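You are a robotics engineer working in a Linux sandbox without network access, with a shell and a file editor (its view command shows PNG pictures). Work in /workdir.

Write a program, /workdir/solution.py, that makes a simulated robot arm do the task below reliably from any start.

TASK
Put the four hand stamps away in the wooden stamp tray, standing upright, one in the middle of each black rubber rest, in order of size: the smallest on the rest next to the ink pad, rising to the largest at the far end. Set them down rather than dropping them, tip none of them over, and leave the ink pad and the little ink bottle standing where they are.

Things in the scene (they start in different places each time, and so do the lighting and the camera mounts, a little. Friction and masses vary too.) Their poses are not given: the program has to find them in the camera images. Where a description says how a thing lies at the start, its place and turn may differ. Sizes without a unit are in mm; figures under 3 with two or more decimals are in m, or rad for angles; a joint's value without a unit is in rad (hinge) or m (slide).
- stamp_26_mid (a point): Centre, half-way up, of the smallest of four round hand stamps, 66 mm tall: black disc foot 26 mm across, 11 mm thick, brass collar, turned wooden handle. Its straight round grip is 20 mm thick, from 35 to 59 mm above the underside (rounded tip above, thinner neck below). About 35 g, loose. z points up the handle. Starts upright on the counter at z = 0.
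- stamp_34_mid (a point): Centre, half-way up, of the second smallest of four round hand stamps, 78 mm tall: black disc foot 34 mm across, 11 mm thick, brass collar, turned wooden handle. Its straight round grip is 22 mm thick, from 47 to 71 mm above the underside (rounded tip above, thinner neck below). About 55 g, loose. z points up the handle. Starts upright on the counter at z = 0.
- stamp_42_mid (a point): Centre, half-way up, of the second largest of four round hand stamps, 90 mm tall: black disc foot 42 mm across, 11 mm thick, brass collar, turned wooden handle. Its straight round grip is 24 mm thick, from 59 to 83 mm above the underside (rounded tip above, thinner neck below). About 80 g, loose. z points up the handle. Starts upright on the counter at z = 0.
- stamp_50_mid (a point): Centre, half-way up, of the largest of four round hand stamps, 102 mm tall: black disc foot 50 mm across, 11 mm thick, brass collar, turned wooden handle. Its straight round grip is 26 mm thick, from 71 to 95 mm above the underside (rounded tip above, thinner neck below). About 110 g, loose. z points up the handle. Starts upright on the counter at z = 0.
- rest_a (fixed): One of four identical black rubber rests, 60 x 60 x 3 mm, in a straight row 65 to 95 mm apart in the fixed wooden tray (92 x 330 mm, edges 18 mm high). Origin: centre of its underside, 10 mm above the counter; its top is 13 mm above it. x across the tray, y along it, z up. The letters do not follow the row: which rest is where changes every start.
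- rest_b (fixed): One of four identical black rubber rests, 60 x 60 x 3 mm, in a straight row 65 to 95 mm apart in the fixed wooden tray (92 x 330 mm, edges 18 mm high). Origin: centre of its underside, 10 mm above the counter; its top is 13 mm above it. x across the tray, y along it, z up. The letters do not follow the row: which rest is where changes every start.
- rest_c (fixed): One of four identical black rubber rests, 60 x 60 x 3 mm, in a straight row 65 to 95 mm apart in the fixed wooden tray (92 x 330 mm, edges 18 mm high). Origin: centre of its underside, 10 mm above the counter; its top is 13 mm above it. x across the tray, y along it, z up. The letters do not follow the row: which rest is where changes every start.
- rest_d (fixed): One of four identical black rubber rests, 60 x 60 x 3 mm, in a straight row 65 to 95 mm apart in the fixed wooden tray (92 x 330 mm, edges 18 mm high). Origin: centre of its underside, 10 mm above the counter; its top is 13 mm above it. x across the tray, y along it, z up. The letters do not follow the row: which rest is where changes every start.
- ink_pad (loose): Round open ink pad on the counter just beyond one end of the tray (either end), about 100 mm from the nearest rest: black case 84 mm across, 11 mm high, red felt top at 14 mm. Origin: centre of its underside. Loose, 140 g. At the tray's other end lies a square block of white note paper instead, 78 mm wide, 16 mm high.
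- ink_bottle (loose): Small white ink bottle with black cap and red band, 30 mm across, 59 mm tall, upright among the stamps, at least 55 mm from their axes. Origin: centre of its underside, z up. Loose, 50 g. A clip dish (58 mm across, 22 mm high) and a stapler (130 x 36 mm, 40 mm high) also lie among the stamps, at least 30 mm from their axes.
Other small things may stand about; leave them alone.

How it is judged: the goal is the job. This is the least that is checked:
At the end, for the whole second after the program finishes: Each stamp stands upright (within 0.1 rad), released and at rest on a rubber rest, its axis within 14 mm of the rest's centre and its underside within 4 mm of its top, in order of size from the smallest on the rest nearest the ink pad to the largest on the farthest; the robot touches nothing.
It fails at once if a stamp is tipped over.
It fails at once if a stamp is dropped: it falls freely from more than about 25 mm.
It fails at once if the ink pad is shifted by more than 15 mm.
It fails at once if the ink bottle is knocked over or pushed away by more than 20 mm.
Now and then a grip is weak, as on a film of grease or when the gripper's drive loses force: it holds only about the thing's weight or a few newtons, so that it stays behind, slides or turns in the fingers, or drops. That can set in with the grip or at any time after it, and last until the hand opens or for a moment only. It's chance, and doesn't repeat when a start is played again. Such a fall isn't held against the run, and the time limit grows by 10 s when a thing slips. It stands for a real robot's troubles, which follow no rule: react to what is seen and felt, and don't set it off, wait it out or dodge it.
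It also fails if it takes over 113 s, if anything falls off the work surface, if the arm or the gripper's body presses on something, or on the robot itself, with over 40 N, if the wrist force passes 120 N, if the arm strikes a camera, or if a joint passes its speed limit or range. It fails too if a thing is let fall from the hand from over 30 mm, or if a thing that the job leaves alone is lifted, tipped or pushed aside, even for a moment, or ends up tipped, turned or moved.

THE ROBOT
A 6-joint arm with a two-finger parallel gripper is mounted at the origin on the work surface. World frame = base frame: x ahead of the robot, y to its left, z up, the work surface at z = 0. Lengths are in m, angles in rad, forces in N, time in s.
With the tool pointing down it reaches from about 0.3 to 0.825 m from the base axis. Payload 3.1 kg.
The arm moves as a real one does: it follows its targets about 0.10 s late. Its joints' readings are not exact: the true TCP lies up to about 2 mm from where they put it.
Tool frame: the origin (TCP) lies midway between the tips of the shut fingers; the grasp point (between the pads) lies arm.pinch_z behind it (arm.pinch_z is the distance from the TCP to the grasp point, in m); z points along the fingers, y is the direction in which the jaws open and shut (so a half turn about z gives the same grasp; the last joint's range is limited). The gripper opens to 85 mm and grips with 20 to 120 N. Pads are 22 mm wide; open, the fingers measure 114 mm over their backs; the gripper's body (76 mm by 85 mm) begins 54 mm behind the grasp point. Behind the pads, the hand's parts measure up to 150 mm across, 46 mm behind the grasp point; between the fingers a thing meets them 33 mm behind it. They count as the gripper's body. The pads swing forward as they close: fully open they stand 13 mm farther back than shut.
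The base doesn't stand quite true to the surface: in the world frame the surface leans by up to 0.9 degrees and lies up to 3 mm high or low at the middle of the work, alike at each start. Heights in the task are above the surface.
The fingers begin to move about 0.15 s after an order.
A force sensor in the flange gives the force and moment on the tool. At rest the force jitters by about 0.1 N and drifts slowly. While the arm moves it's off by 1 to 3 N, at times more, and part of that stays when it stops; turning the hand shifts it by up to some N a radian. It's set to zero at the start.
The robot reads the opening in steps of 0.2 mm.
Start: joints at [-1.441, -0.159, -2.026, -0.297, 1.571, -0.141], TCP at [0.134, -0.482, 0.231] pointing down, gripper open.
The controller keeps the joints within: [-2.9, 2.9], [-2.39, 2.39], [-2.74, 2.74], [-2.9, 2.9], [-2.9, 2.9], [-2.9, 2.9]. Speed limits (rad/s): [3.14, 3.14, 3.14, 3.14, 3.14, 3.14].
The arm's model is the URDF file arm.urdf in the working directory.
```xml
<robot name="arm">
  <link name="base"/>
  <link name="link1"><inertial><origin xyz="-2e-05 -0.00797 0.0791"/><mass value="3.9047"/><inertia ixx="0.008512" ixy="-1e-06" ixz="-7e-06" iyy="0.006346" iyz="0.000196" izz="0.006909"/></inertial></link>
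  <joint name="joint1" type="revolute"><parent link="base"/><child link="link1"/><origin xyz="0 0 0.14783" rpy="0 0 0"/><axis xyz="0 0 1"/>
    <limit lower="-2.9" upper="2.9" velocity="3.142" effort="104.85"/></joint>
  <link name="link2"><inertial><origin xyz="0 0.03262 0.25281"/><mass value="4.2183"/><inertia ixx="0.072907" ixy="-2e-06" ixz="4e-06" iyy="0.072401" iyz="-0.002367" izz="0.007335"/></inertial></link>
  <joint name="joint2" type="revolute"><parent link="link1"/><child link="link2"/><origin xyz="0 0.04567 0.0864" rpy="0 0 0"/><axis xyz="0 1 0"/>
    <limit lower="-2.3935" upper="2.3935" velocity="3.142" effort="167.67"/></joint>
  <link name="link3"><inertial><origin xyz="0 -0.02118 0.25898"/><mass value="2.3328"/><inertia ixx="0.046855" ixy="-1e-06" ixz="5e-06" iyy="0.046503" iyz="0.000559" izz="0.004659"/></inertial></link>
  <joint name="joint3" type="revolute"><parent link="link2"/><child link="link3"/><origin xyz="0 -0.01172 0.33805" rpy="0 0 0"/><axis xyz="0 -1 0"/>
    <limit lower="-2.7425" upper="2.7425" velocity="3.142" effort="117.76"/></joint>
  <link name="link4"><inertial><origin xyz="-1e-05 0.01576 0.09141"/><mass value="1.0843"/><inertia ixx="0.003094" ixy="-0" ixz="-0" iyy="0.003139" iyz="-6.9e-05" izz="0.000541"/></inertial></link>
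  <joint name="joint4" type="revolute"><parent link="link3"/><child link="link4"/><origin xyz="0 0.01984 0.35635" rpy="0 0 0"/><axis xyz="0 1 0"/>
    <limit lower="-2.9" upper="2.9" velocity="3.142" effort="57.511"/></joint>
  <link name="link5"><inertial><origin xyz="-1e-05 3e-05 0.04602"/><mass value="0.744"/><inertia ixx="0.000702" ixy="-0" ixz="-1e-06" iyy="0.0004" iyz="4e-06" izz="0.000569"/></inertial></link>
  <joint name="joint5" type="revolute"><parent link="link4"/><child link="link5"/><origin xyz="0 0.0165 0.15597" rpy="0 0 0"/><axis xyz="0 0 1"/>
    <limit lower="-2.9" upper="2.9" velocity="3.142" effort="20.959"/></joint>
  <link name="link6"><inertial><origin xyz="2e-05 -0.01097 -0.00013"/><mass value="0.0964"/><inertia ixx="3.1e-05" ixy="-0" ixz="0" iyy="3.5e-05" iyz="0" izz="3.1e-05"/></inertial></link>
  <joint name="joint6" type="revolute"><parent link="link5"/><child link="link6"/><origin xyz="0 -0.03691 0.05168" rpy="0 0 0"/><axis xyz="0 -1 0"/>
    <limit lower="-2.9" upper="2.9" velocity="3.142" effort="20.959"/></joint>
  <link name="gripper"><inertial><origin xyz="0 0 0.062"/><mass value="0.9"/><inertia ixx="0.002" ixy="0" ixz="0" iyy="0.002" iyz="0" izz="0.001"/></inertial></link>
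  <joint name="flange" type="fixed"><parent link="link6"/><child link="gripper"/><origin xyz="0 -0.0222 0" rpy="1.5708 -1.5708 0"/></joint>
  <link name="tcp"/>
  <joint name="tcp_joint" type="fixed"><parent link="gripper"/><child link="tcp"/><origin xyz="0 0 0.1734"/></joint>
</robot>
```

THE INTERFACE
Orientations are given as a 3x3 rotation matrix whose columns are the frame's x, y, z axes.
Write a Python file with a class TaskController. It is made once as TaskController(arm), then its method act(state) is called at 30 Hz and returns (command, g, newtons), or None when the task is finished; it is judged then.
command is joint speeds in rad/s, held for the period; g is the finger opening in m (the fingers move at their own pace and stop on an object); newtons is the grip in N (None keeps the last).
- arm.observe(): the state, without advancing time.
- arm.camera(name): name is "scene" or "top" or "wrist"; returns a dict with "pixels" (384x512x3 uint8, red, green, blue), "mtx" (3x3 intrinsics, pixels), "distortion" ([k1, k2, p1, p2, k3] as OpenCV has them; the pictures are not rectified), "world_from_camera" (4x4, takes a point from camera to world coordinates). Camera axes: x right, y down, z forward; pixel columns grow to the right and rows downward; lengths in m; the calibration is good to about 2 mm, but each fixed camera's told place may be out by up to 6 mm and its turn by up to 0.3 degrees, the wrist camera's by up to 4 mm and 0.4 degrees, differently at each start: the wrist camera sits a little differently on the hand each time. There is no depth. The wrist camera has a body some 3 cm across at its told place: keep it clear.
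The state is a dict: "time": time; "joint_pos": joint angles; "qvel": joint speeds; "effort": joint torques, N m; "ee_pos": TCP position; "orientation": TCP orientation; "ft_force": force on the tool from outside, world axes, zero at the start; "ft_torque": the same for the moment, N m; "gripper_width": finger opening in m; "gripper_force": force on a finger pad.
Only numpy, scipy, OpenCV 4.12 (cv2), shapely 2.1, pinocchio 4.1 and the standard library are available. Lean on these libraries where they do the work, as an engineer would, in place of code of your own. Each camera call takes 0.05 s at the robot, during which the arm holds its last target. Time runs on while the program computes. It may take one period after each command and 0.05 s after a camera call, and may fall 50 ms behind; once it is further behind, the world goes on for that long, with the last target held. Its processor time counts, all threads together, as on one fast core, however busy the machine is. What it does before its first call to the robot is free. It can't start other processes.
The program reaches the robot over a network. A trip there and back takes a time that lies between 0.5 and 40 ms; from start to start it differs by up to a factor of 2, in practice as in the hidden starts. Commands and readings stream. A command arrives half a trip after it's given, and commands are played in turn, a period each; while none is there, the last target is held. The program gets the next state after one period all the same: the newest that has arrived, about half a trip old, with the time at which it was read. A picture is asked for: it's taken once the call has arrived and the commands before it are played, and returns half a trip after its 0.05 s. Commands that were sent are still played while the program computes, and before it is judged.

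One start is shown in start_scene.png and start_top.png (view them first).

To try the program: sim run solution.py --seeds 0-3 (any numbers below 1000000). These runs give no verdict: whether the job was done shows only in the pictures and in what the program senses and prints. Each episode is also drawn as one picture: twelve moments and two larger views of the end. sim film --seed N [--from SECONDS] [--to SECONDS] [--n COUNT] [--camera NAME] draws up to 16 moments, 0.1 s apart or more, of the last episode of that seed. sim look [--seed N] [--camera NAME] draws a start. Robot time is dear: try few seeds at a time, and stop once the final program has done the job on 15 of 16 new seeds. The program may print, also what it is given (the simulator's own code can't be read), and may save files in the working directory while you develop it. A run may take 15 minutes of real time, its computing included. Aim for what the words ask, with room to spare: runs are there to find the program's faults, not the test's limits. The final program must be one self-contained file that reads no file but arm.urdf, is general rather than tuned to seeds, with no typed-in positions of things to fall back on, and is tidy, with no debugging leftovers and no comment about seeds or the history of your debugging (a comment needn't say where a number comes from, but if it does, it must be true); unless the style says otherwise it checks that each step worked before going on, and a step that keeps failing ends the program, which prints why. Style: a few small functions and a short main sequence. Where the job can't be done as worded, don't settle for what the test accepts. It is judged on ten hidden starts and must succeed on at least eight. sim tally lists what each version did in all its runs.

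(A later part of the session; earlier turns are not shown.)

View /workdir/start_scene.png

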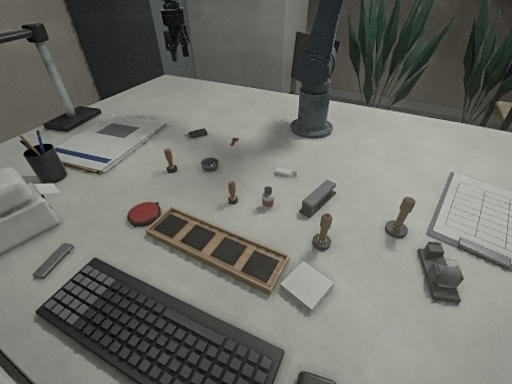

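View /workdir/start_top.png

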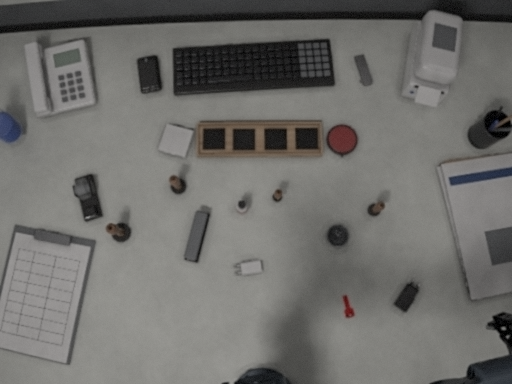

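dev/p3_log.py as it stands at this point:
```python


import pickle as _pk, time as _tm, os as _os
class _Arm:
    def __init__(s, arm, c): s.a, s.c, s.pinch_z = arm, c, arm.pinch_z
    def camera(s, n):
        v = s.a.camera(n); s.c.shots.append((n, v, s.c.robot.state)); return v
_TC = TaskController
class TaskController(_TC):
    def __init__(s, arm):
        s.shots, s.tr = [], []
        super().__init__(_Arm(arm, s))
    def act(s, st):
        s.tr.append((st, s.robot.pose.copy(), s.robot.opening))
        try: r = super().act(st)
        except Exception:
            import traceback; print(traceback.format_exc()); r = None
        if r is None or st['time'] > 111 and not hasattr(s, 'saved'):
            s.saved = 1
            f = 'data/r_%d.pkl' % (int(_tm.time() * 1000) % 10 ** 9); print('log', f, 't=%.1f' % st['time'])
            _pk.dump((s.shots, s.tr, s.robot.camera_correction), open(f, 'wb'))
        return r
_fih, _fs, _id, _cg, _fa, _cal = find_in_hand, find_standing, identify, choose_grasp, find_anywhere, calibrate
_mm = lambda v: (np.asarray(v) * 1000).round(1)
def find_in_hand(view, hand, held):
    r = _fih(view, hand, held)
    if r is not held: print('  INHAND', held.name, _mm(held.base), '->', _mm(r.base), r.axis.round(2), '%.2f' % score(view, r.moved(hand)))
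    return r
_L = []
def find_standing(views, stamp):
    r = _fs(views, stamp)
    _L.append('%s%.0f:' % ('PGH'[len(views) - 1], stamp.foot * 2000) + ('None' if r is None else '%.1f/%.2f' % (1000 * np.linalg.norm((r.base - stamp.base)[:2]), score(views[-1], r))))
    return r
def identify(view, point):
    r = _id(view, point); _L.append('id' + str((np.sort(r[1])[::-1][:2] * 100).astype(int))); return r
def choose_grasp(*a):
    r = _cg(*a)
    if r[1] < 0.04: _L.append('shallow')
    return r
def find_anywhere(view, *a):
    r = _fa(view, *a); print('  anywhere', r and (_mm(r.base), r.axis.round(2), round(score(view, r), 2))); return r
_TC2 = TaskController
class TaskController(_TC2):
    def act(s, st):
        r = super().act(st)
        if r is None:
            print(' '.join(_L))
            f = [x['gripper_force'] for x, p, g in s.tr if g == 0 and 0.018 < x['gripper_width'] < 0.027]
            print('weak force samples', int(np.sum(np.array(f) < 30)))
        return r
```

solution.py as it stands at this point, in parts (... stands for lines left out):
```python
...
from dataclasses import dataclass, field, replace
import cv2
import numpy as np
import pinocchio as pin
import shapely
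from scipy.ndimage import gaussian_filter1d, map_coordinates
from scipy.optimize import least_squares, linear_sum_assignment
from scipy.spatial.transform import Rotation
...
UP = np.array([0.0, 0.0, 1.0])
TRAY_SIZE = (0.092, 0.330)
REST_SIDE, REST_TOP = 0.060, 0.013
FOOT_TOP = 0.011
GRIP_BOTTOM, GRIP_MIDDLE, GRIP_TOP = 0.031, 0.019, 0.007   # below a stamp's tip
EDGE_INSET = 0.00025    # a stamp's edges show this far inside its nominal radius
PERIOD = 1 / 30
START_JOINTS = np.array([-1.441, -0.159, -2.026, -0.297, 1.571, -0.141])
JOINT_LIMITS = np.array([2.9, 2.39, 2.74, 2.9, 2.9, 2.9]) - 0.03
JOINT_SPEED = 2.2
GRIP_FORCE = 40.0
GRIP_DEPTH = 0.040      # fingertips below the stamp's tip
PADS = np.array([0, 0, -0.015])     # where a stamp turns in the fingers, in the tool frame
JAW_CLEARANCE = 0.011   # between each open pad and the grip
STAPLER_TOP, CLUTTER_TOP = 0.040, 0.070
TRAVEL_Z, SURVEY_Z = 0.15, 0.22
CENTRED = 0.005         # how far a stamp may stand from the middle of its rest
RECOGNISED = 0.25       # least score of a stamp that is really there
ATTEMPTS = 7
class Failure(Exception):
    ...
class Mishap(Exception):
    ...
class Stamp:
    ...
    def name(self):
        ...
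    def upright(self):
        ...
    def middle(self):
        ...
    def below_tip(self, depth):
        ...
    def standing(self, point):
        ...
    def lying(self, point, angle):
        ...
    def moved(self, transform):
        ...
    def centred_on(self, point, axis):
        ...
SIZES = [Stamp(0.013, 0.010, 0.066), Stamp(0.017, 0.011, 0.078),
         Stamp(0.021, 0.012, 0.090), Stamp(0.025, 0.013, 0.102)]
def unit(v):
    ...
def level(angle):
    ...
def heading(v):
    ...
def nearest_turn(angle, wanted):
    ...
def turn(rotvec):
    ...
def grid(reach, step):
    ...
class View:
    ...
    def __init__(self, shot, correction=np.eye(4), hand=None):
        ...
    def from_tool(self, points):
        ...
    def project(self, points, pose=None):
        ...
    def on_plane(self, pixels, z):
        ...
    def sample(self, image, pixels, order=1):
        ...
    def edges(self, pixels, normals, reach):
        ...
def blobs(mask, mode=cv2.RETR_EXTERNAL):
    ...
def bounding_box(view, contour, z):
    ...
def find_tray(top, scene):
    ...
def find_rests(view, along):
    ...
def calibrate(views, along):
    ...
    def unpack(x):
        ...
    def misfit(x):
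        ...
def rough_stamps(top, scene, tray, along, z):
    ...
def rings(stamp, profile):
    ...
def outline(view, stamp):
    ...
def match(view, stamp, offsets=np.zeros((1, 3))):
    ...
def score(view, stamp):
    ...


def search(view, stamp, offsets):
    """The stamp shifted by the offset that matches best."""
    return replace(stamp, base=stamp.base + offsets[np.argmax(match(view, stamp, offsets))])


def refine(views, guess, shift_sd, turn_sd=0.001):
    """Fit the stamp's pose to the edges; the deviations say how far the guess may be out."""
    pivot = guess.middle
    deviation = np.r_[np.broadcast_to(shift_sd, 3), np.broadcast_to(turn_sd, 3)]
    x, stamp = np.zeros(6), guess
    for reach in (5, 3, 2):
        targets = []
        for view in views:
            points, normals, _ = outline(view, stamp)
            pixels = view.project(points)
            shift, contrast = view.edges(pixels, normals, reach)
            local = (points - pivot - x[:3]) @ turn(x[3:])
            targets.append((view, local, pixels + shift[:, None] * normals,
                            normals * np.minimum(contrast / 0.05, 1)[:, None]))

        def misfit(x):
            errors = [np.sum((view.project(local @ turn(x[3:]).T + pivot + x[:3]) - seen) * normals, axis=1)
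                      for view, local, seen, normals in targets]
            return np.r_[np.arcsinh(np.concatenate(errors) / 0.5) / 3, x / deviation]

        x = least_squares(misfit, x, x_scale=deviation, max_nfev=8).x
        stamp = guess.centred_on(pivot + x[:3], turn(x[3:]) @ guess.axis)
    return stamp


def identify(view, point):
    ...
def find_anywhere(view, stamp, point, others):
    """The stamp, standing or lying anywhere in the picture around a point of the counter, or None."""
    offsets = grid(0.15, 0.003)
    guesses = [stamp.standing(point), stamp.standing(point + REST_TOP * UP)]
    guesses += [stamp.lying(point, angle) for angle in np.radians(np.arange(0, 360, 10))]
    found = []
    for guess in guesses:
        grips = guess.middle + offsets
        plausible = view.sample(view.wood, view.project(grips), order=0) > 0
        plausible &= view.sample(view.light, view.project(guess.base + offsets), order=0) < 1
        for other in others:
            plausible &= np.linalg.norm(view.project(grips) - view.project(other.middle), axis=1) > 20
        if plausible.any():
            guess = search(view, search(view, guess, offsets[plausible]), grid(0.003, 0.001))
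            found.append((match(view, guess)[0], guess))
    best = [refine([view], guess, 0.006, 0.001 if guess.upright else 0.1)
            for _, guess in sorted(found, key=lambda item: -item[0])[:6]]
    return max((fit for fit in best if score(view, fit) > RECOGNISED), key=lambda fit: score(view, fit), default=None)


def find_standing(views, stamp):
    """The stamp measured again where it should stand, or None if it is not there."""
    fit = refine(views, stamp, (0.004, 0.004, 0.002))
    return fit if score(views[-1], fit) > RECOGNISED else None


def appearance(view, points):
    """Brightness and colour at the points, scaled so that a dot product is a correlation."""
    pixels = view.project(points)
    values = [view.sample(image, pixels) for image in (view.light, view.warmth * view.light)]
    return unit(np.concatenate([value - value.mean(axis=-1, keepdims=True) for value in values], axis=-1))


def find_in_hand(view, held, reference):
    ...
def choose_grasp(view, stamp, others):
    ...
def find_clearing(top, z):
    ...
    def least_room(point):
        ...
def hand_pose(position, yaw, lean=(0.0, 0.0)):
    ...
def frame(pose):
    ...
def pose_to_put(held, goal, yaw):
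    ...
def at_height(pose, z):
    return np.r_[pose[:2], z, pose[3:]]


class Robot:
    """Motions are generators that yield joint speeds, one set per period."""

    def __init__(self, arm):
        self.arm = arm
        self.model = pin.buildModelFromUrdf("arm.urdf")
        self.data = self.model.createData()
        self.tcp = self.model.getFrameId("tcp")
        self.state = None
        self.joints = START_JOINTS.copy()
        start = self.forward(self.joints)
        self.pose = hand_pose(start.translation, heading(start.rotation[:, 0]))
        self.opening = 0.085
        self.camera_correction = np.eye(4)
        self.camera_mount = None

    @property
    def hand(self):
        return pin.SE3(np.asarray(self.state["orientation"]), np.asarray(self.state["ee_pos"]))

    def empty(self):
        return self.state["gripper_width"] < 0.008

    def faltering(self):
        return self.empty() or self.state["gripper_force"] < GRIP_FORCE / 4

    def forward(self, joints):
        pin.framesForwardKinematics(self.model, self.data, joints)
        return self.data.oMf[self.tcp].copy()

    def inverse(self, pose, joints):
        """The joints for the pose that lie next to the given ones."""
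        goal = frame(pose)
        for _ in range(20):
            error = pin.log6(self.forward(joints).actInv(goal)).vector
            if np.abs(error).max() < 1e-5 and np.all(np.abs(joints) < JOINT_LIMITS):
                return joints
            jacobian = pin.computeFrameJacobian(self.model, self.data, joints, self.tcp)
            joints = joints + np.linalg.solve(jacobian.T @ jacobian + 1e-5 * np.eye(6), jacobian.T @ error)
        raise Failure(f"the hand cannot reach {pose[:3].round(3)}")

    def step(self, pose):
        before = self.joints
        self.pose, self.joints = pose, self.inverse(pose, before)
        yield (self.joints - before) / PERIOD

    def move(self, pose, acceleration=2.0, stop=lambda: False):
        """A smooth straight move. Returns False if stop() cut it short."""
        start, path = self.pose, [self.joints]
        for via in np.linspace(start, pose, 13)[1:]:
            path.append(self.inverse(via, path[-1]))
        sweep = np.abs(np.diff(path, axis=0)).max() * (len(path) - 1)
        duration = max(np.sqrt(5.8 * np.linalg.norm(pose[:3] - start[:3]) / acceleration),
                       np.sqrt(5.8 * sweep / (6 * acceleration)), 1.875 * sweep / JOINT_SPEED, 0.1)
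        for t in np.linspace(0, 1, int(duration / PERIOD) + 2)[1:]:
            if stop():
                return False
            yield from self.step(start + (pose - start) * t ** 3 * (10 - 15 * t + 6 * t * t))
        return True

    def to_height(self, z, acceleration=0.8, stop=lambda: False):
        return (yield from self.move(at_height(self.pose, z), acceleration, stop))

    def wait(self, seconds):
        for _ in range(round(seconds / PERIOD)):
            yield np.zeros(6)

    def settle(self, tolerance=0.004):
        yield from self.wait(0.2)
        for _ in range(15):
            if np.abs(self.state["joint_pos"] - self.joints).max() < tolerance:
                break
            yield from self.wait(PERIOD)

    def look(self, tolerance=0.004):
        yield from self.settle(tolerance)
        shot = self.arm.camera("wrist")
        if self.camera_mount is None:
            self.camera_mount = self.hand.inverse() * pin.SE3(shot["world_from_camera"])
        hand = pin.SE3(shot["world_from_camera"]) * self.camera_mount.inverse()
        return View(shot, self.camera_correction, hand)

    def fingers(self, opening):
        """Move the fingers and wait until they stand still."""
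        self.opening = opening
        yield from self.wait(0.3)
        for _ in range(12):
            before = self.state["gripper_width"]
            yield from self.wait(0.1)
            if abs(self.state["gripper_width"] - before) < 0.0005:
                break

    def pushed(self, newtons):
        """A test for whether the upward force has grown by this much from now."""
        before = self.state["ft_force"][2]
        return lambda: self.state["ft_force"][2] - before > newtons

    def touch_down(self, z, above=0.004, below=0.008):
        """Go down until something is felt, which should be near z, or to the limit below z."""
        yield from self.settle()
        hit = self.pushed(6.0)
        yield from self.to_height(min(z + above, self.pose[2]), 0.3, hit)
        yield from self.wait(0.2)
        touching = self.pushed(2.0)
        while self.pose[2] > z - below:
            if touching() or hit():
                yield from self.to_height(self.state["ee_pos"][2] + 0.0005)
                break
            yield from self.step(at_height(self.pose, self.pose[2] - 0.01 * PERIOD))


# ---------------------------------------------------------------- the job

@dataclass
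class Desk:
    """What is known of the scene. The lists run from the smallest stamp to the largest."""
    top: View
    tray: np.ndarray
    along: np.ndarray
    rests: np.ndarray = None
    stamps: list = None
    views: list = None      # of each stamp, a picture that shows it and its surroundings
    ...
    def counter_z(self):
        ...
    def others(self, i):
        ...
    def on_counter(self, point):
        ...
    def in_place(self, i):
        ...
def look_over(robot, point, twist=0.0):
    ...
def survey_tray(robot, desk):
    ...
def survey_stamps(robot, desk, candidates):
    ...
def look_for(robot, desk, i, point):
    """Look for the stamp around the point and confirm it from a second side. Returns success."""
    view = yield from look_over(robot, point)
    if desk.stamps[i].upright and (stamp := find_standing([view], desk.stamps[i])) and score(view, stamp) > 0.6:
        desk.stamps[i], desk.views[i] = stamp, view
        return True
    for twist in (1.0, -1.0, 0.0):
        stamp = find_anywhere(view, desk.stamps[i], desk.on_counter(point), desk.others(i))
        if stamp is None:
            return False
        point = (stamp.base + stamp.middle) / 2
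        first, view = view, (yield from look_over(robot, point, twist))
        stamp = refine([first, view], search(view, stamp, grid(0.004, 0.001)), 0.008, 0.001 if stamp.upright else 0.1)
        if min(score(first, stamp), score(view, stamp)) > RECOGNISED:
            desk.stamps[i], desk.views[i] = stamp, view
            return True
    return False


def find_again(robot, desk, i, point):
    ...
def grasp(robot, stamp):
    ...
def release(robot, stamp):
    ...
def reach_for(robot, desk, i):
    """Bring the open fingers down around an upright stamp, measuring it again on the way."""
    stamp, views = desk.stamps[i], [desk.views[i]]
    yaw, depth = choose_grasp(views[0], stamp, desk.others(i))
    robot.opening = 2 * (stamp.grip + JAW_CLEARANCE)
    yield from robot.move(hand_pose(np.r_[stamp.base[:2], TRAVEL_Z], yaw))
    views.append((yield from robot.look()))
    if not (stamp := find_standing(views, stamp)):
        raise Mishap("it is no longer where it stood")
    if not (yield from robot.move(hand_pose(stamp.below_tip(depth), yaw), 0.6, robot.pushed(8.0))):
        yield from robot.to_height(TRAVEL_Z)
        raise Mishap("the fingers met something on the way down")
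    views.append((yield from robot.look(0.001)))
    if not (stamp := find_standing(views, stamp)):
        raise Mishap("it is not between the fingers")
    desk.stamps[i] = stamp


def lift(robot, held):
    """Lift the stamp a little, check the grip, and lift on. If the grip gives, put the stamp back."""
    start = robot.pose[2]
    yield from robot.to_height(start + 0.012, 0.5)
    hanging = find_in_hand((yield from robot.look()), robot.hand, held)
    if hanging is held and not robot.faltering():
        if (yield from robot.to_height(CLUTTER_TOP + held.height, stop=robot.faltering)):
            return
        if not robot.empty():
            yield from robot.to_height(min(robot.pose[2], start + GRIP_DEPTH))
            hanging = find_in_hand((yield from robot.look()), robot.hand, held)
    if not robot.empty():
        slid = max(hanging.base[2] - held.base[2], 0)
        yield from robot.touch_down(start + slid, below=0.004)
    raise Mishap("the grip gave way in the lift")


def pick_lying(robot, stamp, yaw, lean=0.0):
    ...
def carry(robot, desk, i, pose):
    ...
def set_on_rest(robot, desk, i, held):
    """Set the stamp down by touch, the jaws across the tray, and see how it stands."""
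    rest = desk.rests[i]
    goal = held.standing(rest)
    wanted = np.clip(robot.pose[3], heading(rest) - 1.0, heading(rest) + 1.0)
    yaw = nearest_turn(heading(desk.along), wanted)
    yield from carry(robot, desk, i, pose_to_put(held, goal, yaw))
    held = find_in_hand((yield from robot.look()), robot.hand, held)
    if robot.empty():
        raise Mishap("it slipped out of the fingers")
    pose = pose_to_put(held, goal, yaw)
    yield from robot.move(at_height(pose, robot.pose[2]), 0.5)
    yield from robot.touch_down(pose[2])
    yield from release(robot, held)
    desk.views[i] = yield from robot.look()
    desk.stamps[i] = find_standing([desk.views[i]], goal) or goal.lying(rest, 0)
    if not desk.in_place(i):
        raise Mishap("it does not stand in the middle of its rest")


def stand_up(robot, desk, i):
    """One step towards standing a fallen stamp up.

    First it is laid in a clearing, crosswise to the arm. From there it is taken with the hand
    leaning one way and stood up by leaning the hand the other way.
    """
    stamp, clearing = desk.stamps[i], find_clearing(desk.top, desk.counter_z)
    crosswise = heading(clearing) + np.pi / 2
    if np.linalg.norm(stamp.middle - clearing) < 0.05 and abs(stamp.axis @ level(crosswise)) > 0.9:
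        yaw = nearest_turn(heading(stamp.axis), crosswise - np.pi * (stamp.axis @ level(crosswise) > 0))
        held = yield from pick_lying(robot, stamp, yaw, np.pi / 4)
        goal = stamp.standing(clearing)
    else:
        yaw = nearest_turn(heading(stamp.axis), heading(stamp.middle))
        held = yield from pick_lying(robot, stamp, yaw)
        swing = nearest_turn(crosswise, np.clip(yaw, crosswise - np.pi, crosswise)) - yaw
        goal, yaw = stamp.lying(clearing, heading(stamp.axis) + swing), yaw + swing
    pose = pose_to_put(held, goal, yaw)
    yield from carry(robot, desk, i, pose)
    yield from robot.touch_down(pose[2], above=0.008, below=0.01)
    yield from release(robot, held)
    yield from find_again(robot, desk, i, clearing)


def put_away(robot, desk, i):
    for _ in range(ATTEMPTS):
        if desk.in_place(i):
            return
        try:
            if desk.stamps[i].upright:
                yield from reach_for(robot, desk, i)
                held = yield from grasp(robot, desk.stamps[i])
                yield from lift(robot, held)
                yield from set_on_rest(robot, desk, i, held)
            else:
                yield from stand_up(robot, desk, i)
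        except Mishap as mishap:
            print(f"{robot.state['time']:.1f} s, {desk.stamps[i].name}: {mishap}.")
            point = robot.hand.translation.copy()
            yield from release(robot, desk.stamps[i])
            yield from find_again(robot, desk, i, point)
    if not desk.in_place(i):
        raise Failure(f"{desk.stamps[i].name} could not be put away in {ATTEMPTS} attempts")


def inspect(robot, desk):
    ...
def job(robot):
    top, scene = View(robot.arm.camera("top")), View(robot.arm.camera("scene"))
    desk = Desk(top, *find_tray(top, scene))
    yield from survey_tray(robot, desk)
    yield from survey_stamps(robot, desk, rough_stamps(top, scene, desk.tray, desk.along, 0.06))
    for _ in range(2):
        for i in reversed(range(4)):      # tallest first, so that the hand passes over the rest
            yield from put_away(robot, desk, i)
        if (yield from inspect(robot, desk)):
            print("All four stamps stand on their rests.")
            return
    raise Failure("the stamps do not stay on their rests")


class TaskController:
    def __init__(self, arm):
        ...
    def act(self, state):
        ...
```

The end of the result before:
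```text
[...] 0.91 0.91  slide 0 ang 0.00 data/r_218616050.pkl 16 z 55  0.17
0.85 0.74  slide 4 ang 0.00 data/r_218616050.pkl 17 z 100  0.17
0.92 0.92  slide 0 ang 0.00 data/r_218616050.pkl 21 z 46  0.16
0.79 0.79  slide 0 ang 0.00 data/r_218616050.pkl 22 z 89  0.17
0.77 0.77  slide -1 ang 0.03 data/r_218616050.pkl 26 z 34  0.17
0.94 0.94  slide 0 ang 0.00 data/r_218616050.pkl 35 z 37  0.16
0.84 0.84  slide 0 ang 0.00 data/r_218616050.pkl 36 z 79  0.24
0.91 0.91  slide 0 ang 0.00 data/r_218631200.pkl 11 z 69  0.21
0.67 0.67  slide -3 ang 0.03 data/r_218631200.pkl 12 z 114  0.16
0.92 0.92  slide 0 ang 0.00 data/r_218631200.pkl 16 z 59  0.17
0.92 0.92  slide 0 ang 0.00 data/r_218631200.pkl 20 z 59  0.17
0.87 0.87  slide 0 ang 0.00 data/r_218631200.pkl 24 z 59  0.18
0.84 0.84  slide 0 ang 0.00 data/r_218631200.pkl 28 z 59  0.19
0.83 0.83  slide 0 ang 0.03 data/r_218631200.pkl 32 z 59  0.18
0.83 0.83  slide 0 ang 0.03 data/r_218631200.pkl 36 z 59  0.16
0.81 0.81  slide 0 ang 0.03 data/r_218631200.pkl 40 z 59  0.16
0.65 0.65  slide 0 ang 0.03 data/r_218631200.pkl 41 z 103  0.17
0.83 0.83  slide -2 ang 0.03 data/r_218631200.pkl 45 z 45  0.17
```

```bash
cd /workdir; python - <<'E'
s=open('solution.py').read()
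def rep(a,b,n=1):
    global s
    assert s.count(a)==n,(s.count(a),a)
    s=s.replace(a,b)
def between(a,b,new):
    global s
    i=s.index(a);j=s.index(b,i);s=s[:i]+new+s[j:]
rep("hanging = find_in_hand((yield from robot.look()), robot.hand, held)","hanging = find_in_hand((yield from robot.look()), held, reference)",2)
rep("held = find_in_hand((yield from robot.look()), robot.hand, held)","held = find_in_hand((yield from robot.look()), held, desk.views[i])")
rep("def lift(robot, held)","def lift(robot, held, reference)")
rep("lift(robot, held)","lift(robot, held, desk.views[i])")
rep('''between the fingers")
    desk.stamps[i] = stamp
''','''between the fingers")
    desk.stamps[i], desk.views[i] = stamp, views[-1]
''')
between("def find_standing","def appearance",'''def find_at(views, stamp, least=RECOGNISED):
    """The stamp measured again where it should be, or None if it is not there."""
    fit = refine(views, stamp, (0.004, 0.004, 0.002))
    return fit if score(views[-1], fit) > least else None


''')
s=s.replace("find_standing","find_at")
rep("def refine(views, guess, shift_sd, turn_sd=0.001):","def refine(views, guess, shift_sd):")
rep('''the deviations say how far the guess may be out."""''','''shift_sd says how far the guess may be out."""''')
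rep("np.broadcast_to(turn_sd, 3)","np.full(3, 0.001 if guess.upright else 0.1)")
rep(", 0.006, 0.001 if guess.upright else 0.1)",", 0.006)")
rep(", 0.008, 0.001 if stamp.upright else 0.1)",", 0.008)")
rep("if desk.stamps[i].upright and (stamp := find_at([view], desk.stamps[i])) and score(view, stamp) > 0.6:","if stamp := find_at([view], desk.stamps[i], least=0.55):")
rep('''    yield from find_again(robot, desk, i, clearing)''','''    desk.stamps[i] = goal
    yield from find_again(robot, desk, i, clearing)''')
rep('''    desk.stamps[i] = find_at([desk.views[i]], goal) or goal.lying(rest, 0)
    if not desk.in_place(i):
        raise Mishap("it does not stand in the middle of its rest")
''','''    if not (stamp := find_at([desk.views[i]], goal)):
        raise Mishap("it is not to be seen on its rest")
    desk.stamps[i] = stamp
    if not desk.in_place(i):
        raise Mishap("it does not stand in the middle of its rest")
''')
rep('''        desk.stamps[i] = find_at([view], stamp) or stamp.lying(stamp.base, 0)
        if not desk.in_place(i):
            yield from find_again''','''        if not find_at([view], stamp):
            yield from find_again''')
rep("# of each stamp, a picture that shows it and its surroundings","# the latest wrist picture each stamp was measured in")
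rep("so that the hand passes over the rest","so that the hand clears those still waiting")
open('solution.py','w').write(s)
t=open('dev/p3_log.py').read()
t=t.replace("find_standing(views, stamp):\n    r = _fs(views, stamp)","find_at(views, stamp, **k):\n    r = _fs(views, stamp, **k)").replace("find_standing","find_at")
t=t.replace("def find_in_hand(view, hand, held):\n    r = _fih(view, hand, held)","def find_in_hand(view, held, ref):\n    r = _fih(view, held, ref)").replace(", '%.2f' % score(view, r.moved(hand))","")
open('dev/p3_log.py','w').write(t)
E
python - <<'E'
import pickle
from solution import *
sh,tr,C=pickle.load(open('data/r_218327059.pkl','rb'))
V=lambda i:View(sh[i][1],C,pin.SE3(sh[i][2]['orientation'],sh[i][2]['ee_pos']))
h=replace(SIZES[1],base=np.array([0,0,.0365]),axis=-UP)
print(find_in_hand(V(18),h,V(22)),find_in_hand(V(23),h,V(22)))
E
cat solution.py
```

```text
Stamp(foot=0.017, grip=0.011, height=0.078, base=array([0.00156234, 0.        , 0.04748047]), axis=array([-0.0249974 ,  0.        , -0.99968752])) Stamp(foot=0.017, grip=0.011, height=0.078, base=array([0.    , 0.    , 0.0365]), axis=array([-0., -0., -1.]))
"""Put four hand stamps on the rests of the stamp tray, smallest next to the ink pad.

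The fixed cameras give a rough map. The wrist camera is calibrated on the rests and then
measures each stamp by fitting its outline. Every grasp and every set-down is checked, and a
stamp that slips is found again and picked up anew.
"""
from dataclasses import dataclass, field, replace

import cv2
import numpy as np
import pinocchio as pin
import shapely
from scipy.ndimage import gaussian_filter1d, map_coordinates
from scipy.optimize import least_squares, linear_sum_assignment
from scipy.spatial.transform import Rotation

cv2.setNumThreads(1)

UP = np.array([0.0, 0.0, 1.0])
TRAY_SIZE = (0.092, 0.330)
REST_SIDE, REST_TOP = 0.060, 0.013
FOOT_TOP = 0.011
GRIP_BOTTOM, GRIP_MIDDLE, GRIP_TOP = 0.031, 0.019, 0.007   # below a stamp's tip
EDGE_INSET = 0.00025    # a stamp's edges show this far inside its nominal radius

PERIOD = 1 / 30
START_JOINTS = np.array([-1.441, -0.159, -2.026, -0.297, 1.571, -0.141])
JOINT_LIMITS = np.array([2.9, 2.39, 2.74, 2.9, 2.9, 2.9]) - 0.03
JOINT_SPEED = 2.2
GRIP_FORCE = 40.0
GRIP_DEPTH = 0.040      # fingertips below the stamp's tip
PADS = np.array([0, 0, -0.015])     # where a stamp turns in the fingers, in the tool frame
JAW_CLEARANCE = 0.011   # between each open pad and the grip
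STAPLER_TOP, CLUTTER_TOP = 0.040, 0.070
TRAVEL_Z, SURVEY_Z = 0.15, 0.22
CENTRED = 0.005         # how far a stamp may stand from the middle of its rest
RECOGNISED = 0.25       # least score of a stamp that is really there
ATTEMPTS = 7


class Failure(Exception):
    """The job cannot go on."""


class Mishap(Exception):
    """A step went wrong; the stamp has to be looked for and taken again."""


@dataclass
class Stamp:
    foot: float     # radius
    grip: float     # radius
    height: float
    base: np.ndarray = field(default_factory=lambda: np.zeros(3))   # centre of the underside
    axis: np.ndarray = field(default_factory=UP.copy)

    @property
    def name(self):
        return f"the {2000 * self.foot:.0f} mm stamp"

    @property
    def upright(self):
        return self.axis[2] > 0.9

    @property
    def middle(self):
        """The middle of the grip."""
        return self.below_tip(GRIP_MIDDLE)

    def below_tip(self, depth):
        return self.base + (self.height - depth) * self.axis

    def standing(self, point):
        return replace(self, base=np.array(point), axis=UP)

    def lying(self, point, angle):
        """On its side, the grip over a point of the counter and the tip heading this way."""
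        slope = np.arctan2(self.foot - self.grip, self.height - GRIP_TOP - FOOT_TOP)
        above = self.grip + (GRIP_MIDDLE - GRIP_TOP) * slope
        return self.centred_on(point + above * UP, np.cos(slope) * level(angle) - np.sin(slope) * UP)

    def moved(self, transform):
        return replace(self, base=transform.act(self.base), axis=transform.rotation @ self.axis)

    def centred_on(self, point, axis):
        """The same stamp with the middle of its grip at the point."""
        return replace(self, base=point - (self.height - GRIP_MIDDLE) * axis, axis=axis)


SIZES = [Stamp(0.013, 0.010, 0.066), Stamp(0.017, 0.011, 0.078),
         Stamp(0.021, 0.012, 0.090), Stamp(0.025, 0.013, 0.102)]


def unit(v):
    return v / np.linalg.norm(v, axis=-1, keepdims=True)


def level(angle):
    """The horizontal unit vector with this heading."""
    return np.array([np.cos(angle), np.sin(angle), 0.0])


def heading(v):
    return np.arctan2(v[1], v[0])


def nearest_turn(angle, wanted):
    """The angle plus as many half turns as bring it nearest to the wanted one."""
    return angle + np.pi * np.round((wanted - angle) / np.pi)


def turn(rotvec):
    return Rotation.from_rotvec(rotvec).as_matrix()


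def grid(reach, step):
    """Horizontal offsets that cover a square."""
    x, y = np.meshgrid(*[np.arange(-reach, reach + step / 2, step)] * 2)
    return np.c_[x.ravel(), y.ravel(), np.zeros(x.size)]


# ---------------------------------------------------------------- pictures

class View:
    """A rectified, white-balanced picture and the camera that took it."""

    def __init__(self, shot, correction=np.eye(4), hand=None):
        self.hand = hand
        self.mtx = np.asarray(shot["mtx"])
        self.pose = shot["world_from_camera"] @ correction
        rgb = cv2.undistort(shot["pixels"], self.mtx, np.asarray(shot["distortion"]))
        rgb = cv2.GaussianBlur(rgb.astype(np.float32), (0, 0), 0.7)
        colours = rgb[::4, ::4].reshape(-1, 3)
        light = colours.mean(axis=1)
        bright = light > np.median(light)
        counter = np.median(colours[bright] / light[bright, None], axis=0) * np.percentile(light, 60)
        r, g, b = cv2.split(rgb / counter.astype(np.float32))
        self.light = (r + g + b) / 3          # about 1 on the counter
        self.warmth = (r - b) / (self.light + 0.1)
        self.redness = (r - g) / (self.light + 0.1)
        hue = (g - b) / np.maximum(r - b, 0.01)
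        self.wood = (self.warmth > 0.15) & (hue > 0.2) & (hue < 0.8)

    def from_tool(self, points):
        return points @ self.hand.rotation.T + self.hand.translation

    def project(self, points, pose=None):
        pose = self.pose if pose is None else pose
        image = (points - pose[:3, 3]) @ (pose[:3, :3] @ self.mtx.T)
        return image[..., :2] / image[..., 2:]

    def on_plane(self, pixels, z):
        pixels = np.reshape(pixels, (-1, 2))
        rays = np.c_[pixels, np.ones(len(pixels))] @ (self.pose[:3, :3] @ np.linalg.inv(self.mtx)).T
        return self.pose[:3, 3] + rays * (z - self.pose[2, 3]) / rays[:, 2:]

    def sample(self, image, pixels, order=1):
        return map_coordinates(image, [pixels[..., 1], pixels[..., 0]], output=np.float32,
                               order=order, mode="nearest")

    def edges(self, pixels, normals, reach):
        """Distance along each outward normal to the clearest edge, and that edge's contrast."""
        steps = np.arange(-reach, reach + 0.1, 0.25)
        lines = pixels[:, None] + steps[:, None] * normals[:, None]
        light, warmth = (gaussian_filter1d(self.sample(image, lines), 2, order=1) * 4
                         for image in (self.light, self.warmth * self.light))
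        contrast = np.hypot(light, 0.7 * warmth)
        best = np.argmax(contrast * (1 - 0.4 * (steps / reach) ** 2), axis=1)
        return steps[best], contrast[np.arange(len(best)), best]


def blobs(mask, mode=cv2.RETR_EXTERNAL):
    return cv2.findContours(mask.astype(np.uint8), mode, cv2.CHAIN_APPROX_NONE)[0]


def bounding_box(view, contour, z):
    """Centre, sorted side lengths and long-side direction of a contour laid on a level plane."""
    rect = cv2.minAreaRect(view.on_plane(contour, z)[:, :2].astype(np.float32))
    (x, y), (length, width), angle = rect
    return np.array([x, y, z]), sorted((length, width)), level(np.radians(angle + 90 * (width > length)))


# ---------------------------------------------------------------- the tray

def find_tray(top, scene):
    """Rough centre of the tray and its direction from the ink pad to the far end."""
    solid = cv2.drawContours(np.zeros(top.wood.shape, np.uint8), blobs(top.wood), -1, 1, cv2.FILLED)
    solid = cv2.morphologyEx(solid, cv2.MORPH_OPEN, np.ones((17, 17), np.uint8))
    for contour in blobs(solid):
        centre, sides, along = bounding_box(top, contour, REST_TOP)
        if np.allclose(sides, TRAY_SIZE, atol=0.035):
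            ends = [centre + side * (TRAY_SIZE[1] / 2 + 0.05) * along + grid(0.03, 0.005) for side in (-1, 1)]
            red = [sum(v.sample(v.redness, v.project(end)).mean() for v in (top, scene)) for end in ends]
            if abs(red[0] - red[1]) < 0.15:
                raise Failure("the ink pad is not to be seen at either end of the tray")
            return centre, along * np.sign(red[0] - red[1])
    raise Failure("the tray is not to be seen")


def find_rests(view, along):
    """Pixel centres of the rests that are wholly in view: square holes in the wood."""
    sides = np.array([along, -along, np.cross(UP, along), np.cross(along, UP)])
    spread = np.linspace(-0.02, 0.02, 15)[:, None]
    rim = np.array([side * REST_SIDE / 2 + spread * np.cross(UP, side) for side in sides]).reshape(-1, 3)
    outward = np.repeat(sides, len(spread), axis=0)
    found = []
    for contour in blobs(view.wood & (view.light > 0.3), cv2.RETR_LIST):
        centre, size, _ = bounding_box(view, contour, REST_TOP)
        if not np.allclose(size, REST_SIDE, atol=0.008) or view.sample(view.warmth, view.project(centre[None])) > 0.15:
            continue
        pixels = view.project(centre + rim)
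        normals = unit(view.project(centre + rim + 0.001 * outward) - pixels)
        shift, _ = view.edges(pixels, normals, 4)
        seen = view.on_plane(pixels + shift[:, None] * normals, REST_TOP)
        reach = np.median(np.sum((seen - centre) * outward, axis=1).reshape(4, -1), axis=1)
        found.append(view.project(centre + reach @ sides / 2))
    return found


def calibrate(views, along):
    """Solve for the wrist camera's mounting error and the rests' centres, ink pad end first."""
    sightings = [(view, pixel) for view in views for pixel in find_rests(view, along)]
    rough = np.reshape([view.on_plane(pixel, REST_TOP) for view, pixel in sightings], (-1, 3))
    order = np.argsort(rough @ along)
    label = np.zeros(len(rough), int)
    label[order[1:]] = np.cumsum(np.diff(rough[order] @ along) > REST_SIDE / 2)
    if len(set(label)) != 4 or len(label) < 8:
        return None
    guess = np.array([rough[label == i].mean(axis=0) for i in range(4)])

    def unpack(x):
        rests = guess + np.c_[x[6:14].reshape(4, 2), x[14] + x[15] * (guess - guess.mean(axis=0)) @ along]
        return pin.SE3(turn(x[3:6]), x[:3]).homogeneous, rests

    def misfit(x):
        correction, rests = unpack(x)
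        errors = [view.project(rests[i], view.pose @ correction) - pixel
                  for i, (view, pixel) in zip(label, sightings)]
        return np.r_[np.ravel(errors) / 0.4, x[:3] / 0.0025, x[3:6] / 0.004, x[14] / 0.004, x[15] / 0.01]

    fit = least_squares(misfit, np.zeros(16), loss="soft_l1", x_scale=0.003)
    return unpack(fit.x) if np.median(np.abs(fit.fun)) < 3 else None


# ---------------------------------------------------------------- the stamps

def rough_stamps(top, scene, tray, along, z):
    """Where the fixed cameras see small wooden things outside the tray, likeliest first."""
    rows, columns = np.indices(top.wood.shape)
    offset = top.on_plane(np.dstack([columns, rows]), REST_TOP) - tray
    in_tray = ((np.abs(offset @ np.cross(UP, along)) < TRAY_SIZE[0] / 2 + 0.008)
               & (np.abs(offset @ along) < TRAY_SIZE[1] / 2 + 0.008)).reshape(rows.shape)
    mask = cv2.morphologyEx((top.wood & ~in_tray).astype(np.uint8), cv2.MORPH_OPEN, np.ones((3, 3), np.uint8))
    _, _, stats, centres = cv2.connectedComponentsWithStats(mask)
    near_wood = cv2.dilate(scene.wood.astype(np.uint8), np.ones((13, 13), np.uint8))
    found = []
    for area, point in zip(stats[1:, cv2.CC_STAT_AREA], top.on_plane(centres[1:], z)):
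        if 0.27 < np.hypot(*point[:2]) < 0.8 and point[0] > 0.1 and area < 400:
            confirmed = scene.sample(near_wood, scene.project(point[None]))[0]
            found.append((min(area, 50) + 50 * confirmed, point))
    return [point for _, point in sorted(found, key=lambda item: -item[0])]


def rings(stamp, profile):
    """Points on circles about the stamp's axis; the profile lists (height, radius)."""
    u = unit(np.cross(stamp.axis, np.eye(3)[np.argmin(np.abs(stamp.axis))]))
    angles = np.linspace(0, 2 * np.pi, 40, endpoint=False)
    circle = np.outer(np.cos(angles), u) + np.outer(np.sin(angles), np.cross(stamp.axis, u))
    return np.vstack([stamp.base + h * stamp.axis + (r - EDGE_INSET) * circle for h, r in profile])


def outline(view, stamp):
    """Visible outline of the grip and the foot: 3D points, image normals, and which are wood."""
    tip, r = stamp.height, stamp.grip
    head = rings(stamp, [(tip - GRIP_BOTTOM, r), (tip - GRIP_TOP, r), (tip - 0.003, 0.82 * r), (tip, 0.47 * r)])
    neck = rings(stamp, [(FOOT_TOP, 0.8 * r), (tip - GRIP_BOTTOM - 0.004, 0.85 * r)])
    foot = rings(stamp, [(0.0, stamp.foot), (FOOT_TOP, stamp.foot)])
    head_shape, neck_shape = (shapely.MultiPoint(view.project(part)).convex_hull.buffer(1.5) for part in (head, neck))
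    result = []
    for part, cover in ((head, neck_shape), (foot, neck_shape | head_shape)):
        pixels = view.project(part)
        hull = cv2.convexHull(pixels.astype(np.float32), returnPoints=False).ravel()
        hull = np.r_[hull, hull[0]]
        sides = np.diff(pixels[hull], axis=0)
        arc = np.r_[0, np.cumsum(np.linalg.norm(sides, axis=1))]
        at = np.linspace(0, arc[-1], 48, endpoint=False)
        points = np.column_stack([np.interp(at, arc, part[hull, k]) for k in range(3)])
        normals = unit(sides[np.searchsorted(arc, at, "right") - 1][:, ::-1] * [1, -1])
        visible = ~shapely.contains_xy(cover, view.project(points))
        result.append((points[visible], normals[visible], np.full(visible.sum(), part is head)))
    return [np.concatenate(column) for column in zip(*result)]


def match(view, stamp, offsets=np.zeros((1, 3))):
    """How well the picture shows the stamp at each offset, from 0 to 1."""
    points, normals, wooden = outline(view, stamp)
    pixels = view.project(points + offsets[:, None])
    inner, outer = pixels - 2 * normals, pixels + 2 * normals
    light_in, light_out, warm_in, warm_out = (view.sample(image, at, order=0)
                                              for image in (view.light, view.warmth) for at in (inner, outer))
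    edge = np.abs(light_out - light_in) + np.abs(warm_out * light_out - warm_in * light_in)
    fitting = np.where(wooden, np.clip(warm_in / 0.25, 0, 1), np.clip((0.9 - light_in) / 0.3, 0, 1))
    return np.mean(fitting * (0.2 + 0.8 * np.minimum(edge / 0.3, 1)), axis=1)


def score(view, stamp):
    """The match, scaled by the share of the outline that lies right on an edge."""
    points, normals, _ = outline(view, stamp)
    shift, contrast = view.edges(view.project(points), normals, 3)
    return match(view, stamp)[0] * np.mean((np.abs(shift) <= 1) & (contrast > 0.03))


def search(view, stamp, offsets):
    """The stamp shifted by the offset that matches best."""
    return replace(stamp, base=stamp.base + offsets[np.argmax(match(view, stamp, offsets))])


def refine(views, guess, shift_sd):
    """Fit the stamp's pose to the edges; shift_sd says how far the guess may be out."""
    pivot = guess.middle
    deviation = np.r_[np.broadcast_to(shift_sd, 3), np.full(3, 0.001 if guess.upright else 0.1)]
< truncated lines 323-515 >
            path.append(self.inverse(via, path[-1]))
        sweep = np.abs(np.diff(path, axis=0)).max() * (len(path) - 1)
        duration = max(np.sqrt(5.8 * np.linalg.norm(pose[:3] - start[:3]) / acceleration),
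                       np.sqrt(5.8 * sweep / (6 * acceleration)), 1.875 * sweep / JOINT_SPEED, 0.1)
        for t in np.linspace(0, 1, int(duration / PERIOD) + 2)[1:]:
            if stop():
                return False
            yield from self.step(start + (pose - start) * t ** 3 * (10 - 15 * t + 6 * t * t))
        return True

    def to_height(self, z, acceleration=0.8, stop=lambda: False):
        return (yield from self.move(at_height(self.pose, z), acceleration, stop))

    def wait(self, seconds):
        for _ in range(round(seconds / PERIOD)):
            yield np.zeros(6)

    def settle(self, tolerance=0.004):
        yield from self.wait(0.2)
        for _ in range(15):
            if np.abs(self.state["joint_pos"] - self.joints).max() < tolerance:
                break
            yield from self.wait(PERIOD)

    def look(self, tolerance=0.004):
        yield from self.settle(tolerance)
        shot = self.arm.camera("wrist")
        if self.camera_mount is None:
            self.camera_mount = self.hand.inverse() * pin.SE3(shot["world_from_camera"])
        hand = pin.SE3(shot["world_from_camera"]) * self.camera_mount.inverse()
        return View(shot, self.camera_correction, hand)

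    def fingers(self, opening):
        """Move the fingers and wait until they stand still."""
        self.opening = opening
        yield from self.wait(0.3)
        for _ in range(12):
            before = self.state["gripper_width"]
            yield from self.wait(0.1)
            if abs(self.state["gripper_width"] - before) < 0.0005:
                break

    def pushed(self, newtons):
        """A test for whether the upward force has grown by this much from now."""
        before = self.state["ft_force"][2]
        return lambda: self.state["ft_force"][2] - before > newtons

    def touch_down(self, z, above=0.004, below=0.008):
        """Go down until something is felt, which should be near z, or to the limit below z."""
        yield from self.settle()
        hit = self.pushed(6.0)
        yield from self.to_height(min(z + above, self.pose[2]), 0.3, hit)
        yield from self.wait(0.2)
        touching = self.pushed(2.0)
        while self.pose[2] > z - below:
            if touching() or hit():
                yield from self.to_height(self.state["ee_pos"][2] + 0.0005)
                break
            yield from self.step(at_height(self.pose, self.pose[2] - 0.01 * PERIOD))


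# ---------------------------------------------------------------- the job

@dataclass
class Desk:
    """What is known of the scene. The lists run from the smallest stamp to the largest."""
    top: View
    tray: np.ndarray
    along: np.ndarray
    rests: np.ndarray = None
    stamps: list = None
    views: list = None      # the latest wrist picture each stamp was measured in

    @property
    def counter_z(self):
        return self.rests[:, 2].mean() - REST_TOP

    def others(self, i):
        return self.stamps[:i] + self.stamps[i + 1:]

    def on_counter(self, point):
        return np.r_[point[:2], self.counter_z]

    def in_place(self, i):
        stamp = self.stamps[i]
        return stamp.upright and np.linalg.norm((stamp.base - self.rests[i])[:2]) < CENTRED


def look_over(robot, point, twist=0.0):
    """A wrist picture from high up, with the point's surroundings clear of the fingers."""
    yaw = heading(point) + twist
    yield from robot.move(hand_pose(np.r_[point[:2], SURVEY_Z] - 0.02 * level(yaw), yaw))
    return (yield from robot.look())


def survey_tray(robot, desk):
    """Look at the tray with the hand turned three ways, to measure the rests and the camera."""
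    across = nearest_turn(heading(desk.along) + np.pi / 2, heading(desk.tray))
    for z in (SURVEY_Z, SURVEY_Z + 0.04):
        views = []
        for twist in (-np.pi / 2, 0, np.pi / 2):
            yield from robot.move(hand_pose(np.r_[desk.tray[:2], z], across + twist))
            views.append((yield from robot.look()))
        if result := calibrate(views, desk.along):
            robot.camera_correction, desk.rests = result
            return
    raise Failure("the four rests could not be measured")


def survey_stamps(robot, desk, candidates):
    """Look at the candidates until a stamp of each size has been found."""
    views, fits, scores = [], [], []
    for point in sorted(candidates[:4], key=heading, reverse=True) + candidates[4:8]:
        views.append((yield from look_over(robot, point)))
        sizes, ratings = identify(views[-1], desk.on_counter(point))
        fits.append(sizes)
        scores.append(ratings)
        table = np.transpose(scores)
        rows, looks = linear_sum_assignment(table, maximize=True)
        if len(looks) == 4 and table[rows, looks].min() > RECOGNISED:
            desk.stamps = [fits[j][i] for i, j in enumerate(looks)]
            desk.views = [views[j] for j in looks]
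            return
    raise Failure("the four stamps were not all found")


def look_for(robot, desk, i, point):
    """Look for the stamp around the point and confirm it from a second side. Returns success."""
    view = yield from look_over(robot, point)
    if stamp := find_at([view], desk.stamps[i], least=0.55):
        desk.stamps[i], desk.views[i] = stamp, view
        return True
    for twist in (1.0, -1.0, 0.0):
        stamp = find_anywhere(view, desk.stamps[i], desk.on_counter(point), desk.others(i))
        if stamp is None:
            return False
        point = (stamp.base + stamp.middle) / 2
        first, view = view, (yield from look_over(robot, point, twist))
        stamp = refine([first, view], search(view, stamp, grid(0.004, 0.001)), 0.008)
        if min(score(first, stamp), score(view, stamp)) > RECOGNISED:
            desk.stamps[i], desk.views[i] = stamp, view
            return True
    return False


def find_again(robot, desk, i, point):
    """Find a stamp that went astray: near the point, or else wherever the fixed cameras suggest."""
    robot.opening = 0.085
    if (yield from look_for(robot, desk, i, point)):
        return
    yield from robot.move(hand_pose([0.2, -0.4, SURVEY_Z], -1.1))
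    yield from robot.settle()
    top, scene = View(robot.arm.camera("top")), View(robot.arm.camera("scene"))
    strays = [point for point in rough_stamps(top, scene, desk.tray, desk.along, 0.03)
              if all(np.linalg.norm((point - other.base)[:2]) > 0.04 for other in desk.others(i))]
    for point in strays[:2] + [desk.rests[:2].mean(axis=0), desk.rests[2:].mean(axis=0)]:
        if (yield from look_for(robot, desk, i, point)):
            return
    raise Failure(f"{desk.stamps[i].name} is nowhere to be seen")


def grasp(robot, stamp):
    """Shut the fingers on the stamp. Returns its pose in the tool frame."""
    held = stamp.moved(robot.hand.inverse())
    yield from robot.fingers(0.0)
    if robot.faltering() or abs(robot.state["gripper_width"] - 2 * stamp.grip) > 0.005:
        raise Mishap("the fingers have no hold on it")
    return held.centred_on(held.middle * [1, 0, 1], unit(held.axis * [1, 0, 1]))


def release(robot, stamp):
    yield from robot.fingers(2 * (stamp.grip + JAW_CLEARANCE))
    yield from robot.to_height(max(TRAVEL_Z, robot.pose[2]), 1.0)


def reach_for(robot, desk, i):
    """Bring the open fingers down around an upright stamp, measuring it again on the way."""
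    stamp, views = desk.stamps[i], [desk.views[i]]
    yaw, depth = choose_grasp(views[0], stamp, desk.others(i))
    robot.opening = 2 * (stamp.grip + JAW_CLEARANCE)
    yield from robot.move(hand_pose(np.r_[stamp.base[:2], TRAVEL_Z], yaw))
    views.append((yield from robot.look()))
    if not (stamp := find_at(views, stamp)):
        raise Mishap("it is no longer where it stood")
    if not (yield from robot.move(hand_pose(stamp.below_tip(depth), yaw), 0.6, robot.pushed(8.0))):
        yield from robot.to_height(TRAVEL_Z)
        raise Mishap("the fingers met something on the way down")
    views.append((yield from robot.look(0.001)))
    if not (stamp := find_at(views, stamp)):
        raise Mishap("it is not between the fingers")
    desk.stamps[i], desk.views[i] = stamp, views[-1]


def lift(robot, held, reference):
    """Lift the stamp a little, check the grip, and lift on. If the grip gives, put the stamp back."""
    start = robot.pose[2]
    yield from robot.to_height(start + 0.012, 0.5)
    hanging = find_in_hand((yield from robot.look()), held, reference)
    if hanging is held and not robot.faltering():
        if (yield from robot.to_height(CLUTTER_TOP + held.height, stop=robot.faltering)):
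            return
        if not robot.empty():
            yield from robot.to_height(min(robot.pose[2], start + GRIP_DEPTH))
            hanging = find_in_hand((yield from robot.look()), held, reference)
    if not robot.empty():
        slid = max(hanging.base[2] - held.base[2], 0)
        yield from robot.touch_down(start + slid, below=0.004)
    raise Mishap("the grip gave way in the lift")


def pick_lying(robot, stamp, yaw, lean=0.0):
    """Take a lying stamp by its grip, the fingertips just clear of what it lies on."""
    robot.opening = 2 * (stamp.grip + JAW_CLEARANCE)
    pose = hand_pose(stamp.middle, yaw, lean * unit(np.cross(UP, stamp.axis)))
    yield from robot.move(at_height(pose, TRAVEL_Z))
    yield from robot.to_height(pose[2] + 0.05)
    yield from robot.touch_down(pose[2] - stamp.grip + 0.011 * np.sin(lean), above=0.006)
    yield from robot.to_height(robot.pose[2] + 0.004)
    yield from robot.settle(0.002)
    return (yield from grasp(robot, stamp))


def carry(robot, desk, i, pose):
    """Carry the stamp to above the pose, high enough even if it should hang by its tip."""
    stamp = desk.stamps[i]
    way = shapely.LineString([robot.pose[:2], pose[:2]])
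    tops = [other.below_tip(0)[2] for other in desk.others(i) if way.distance(shapely.Point(other.base[:2])) < 0.09]
    z = max([CLUTTER_TOP, *tops]) + stamp.height
    for via in (at_height(robot.pose, z), at_height(pose, z), at_height(pose, min(z, pose[2] + GRIP_DEPTH))):
        if not (yield from robot.move(via, 0.8, robot.empty)):
            raise Mishap("it slipped out of the fingers")


def set_on_rest(robot, desk, i, held):
    """Set the stamp down by touch, the jaws across the tray, and see how it stands."""
    rest = desk.rests[i]
    goal = held.standing(rest)
    wanted = np.clip(robot.pose[3], heading(rest) - 1.0, heading(rest) + 1.0)
    yaw = nearest_turn(heading(desk.along), wanted)
    yield from carry(robot, desk, i, pose_to_put(held, goal, yaw))
    held = find_in_hand((yield from robot.look()), held, desk.views[i])
    if robot.empty():
        raise Mishap("it slipped out of the fingers")
    pose = pose_to_put(held, goal, yaw)
    yield from robot.move(at_height(pose, robot.pose[2]), 0.5)
    yield from robot.touch_down(pose[2])
    yield from release(robot, held)
    desk.views[i] = yield from robot.look()
    if not (stamp := find_at([desk.views[i]], goal)):
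        raise Mishap("it is not to be seen on its rest")
    desk.stamps[i] = stamp
    if not desk.in_place(i):
        raise Mishap("it does not stand in the middle of its rest")


def stand_up(robot, desk, i):
    """One step towards standing a fallen stamp up.

    First it is laid in a clearing, crosswise to the arm. From there it is taken with the hand
    leaning one way and stood up by leaning the hand the other way.
    """
    stamp, clearing = desk.stamps[i], find_clearing(desk.top, desk.counter_z)
    crosswise = heading(clearing) + np.pi / 2
    if np.linalg.norm(stamp.middle - clearing) < 0.05 and abs(stamp.axis @ level(crosswise)) > 0.9:
        yaw = nearest_turn(heading(stamp.axis), crosswise - np.pi * (stamp.axis @ level(crosswise) > 0))
        held = yield from pick_lying(robot, stamp, yaw, np.pi / 4)
        goal = stamp.standing(clearing)
    else:
        yaw = nearest_turn(heading(stamp.axis), heading(stamp.middle))
        held = yield from pick_lying(robot, stamp, yaw)
        swing = nearest_turn(crosswise, np.clip(yaw, crosswise - np.pi, crosswise)) - yaw
        goal, yaw = stamp.lying(clearing, heading(stamp.axis) + swing), yaw + swing
    pose = pose_to_put(held, goal, yaw)
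    yield from carry(robot, desk, i, pose)
    yield from robot.touch_down(pose[2], above=0.008, below=0.01)
    yield from release(robot, held)
    desk.stamps[i] = goal
    yield from find_again(robot, desk, i, clearing)


def put_away(robot, desk, i):
    for _ in range(ATTEMPTS):
        if desk.in_place(i):
            return
        try:
            if desk.stamps[i].upright:
                yield from reach_for(robot, desk, i)
                held = yield from grasp(robot, desk.stamps[i])
                yield from lift(robot, held, desk.views[i])
                yield from set_on_rest(robot, desk, i, held)
            else:
                yield from stand_up(robot, desk, i)
        except Mishap as mishap:
            print(f"{robot.state['time']:.1f} s, {desk.stamps[i].name}: {mishap}.")
            point = robot.hand.translation.copy()
            yield from release(robot, desk.stamps[i])
            yield from find_again(robot, desk, i, point)
    if not desk.in_place(i):
        raise Failure(f"{desk.stamps[i].name} could not be put away in {ATTEMPTS} attempts")


def inspect(robot, desk):
    """Look over the whole tray, and find again any stamp that has left its rest."""
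    robot.opening = 0.085
    view = yield from look_over(robot, desk.tray)
    for i, stamp in enumerate(desk.stamps):
        if not find_at([view], stamp):
            yield from find_again(robot, desk, i, desk.rests[i])
    return all(desk.in_place(i) for i in range(4))


def job(robot):
    top, scene = View(robot.arm.camera("top")), View(robot.arm.camera("scene"))
    desk = Desk(top, *find_tray(top, scene))
    yield from survey_tray(robot, desk)
    yield from survey_stamps(robot, desk, rough_stamps(top, scene, desk.tray, desk.along, 0.06))
    for _ in range(2):
        for i in reversed(range(4)):      # tallest first, so that the hand clears those still waiting
            yield from put_away(robot, desk, i)
        if (yield from inspect(robot, desk)):
            print("All four stamps stand on their rests.")
            return
    raise Failure("the stamps do not stay on their rests")


class TaskController:
    def __init__(self, arm):
        self.robot = Robot(arm)
        self.job = job(self.robot)

    def act(self, state):
        self.robot.state = state
        try:
            return next(self.job), self.robot.opening, GRIP_FORCE
        except StopIteration:
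            return None
        except Failure as failure:
            print(f"Stopped: {failure}.")
            return None
```

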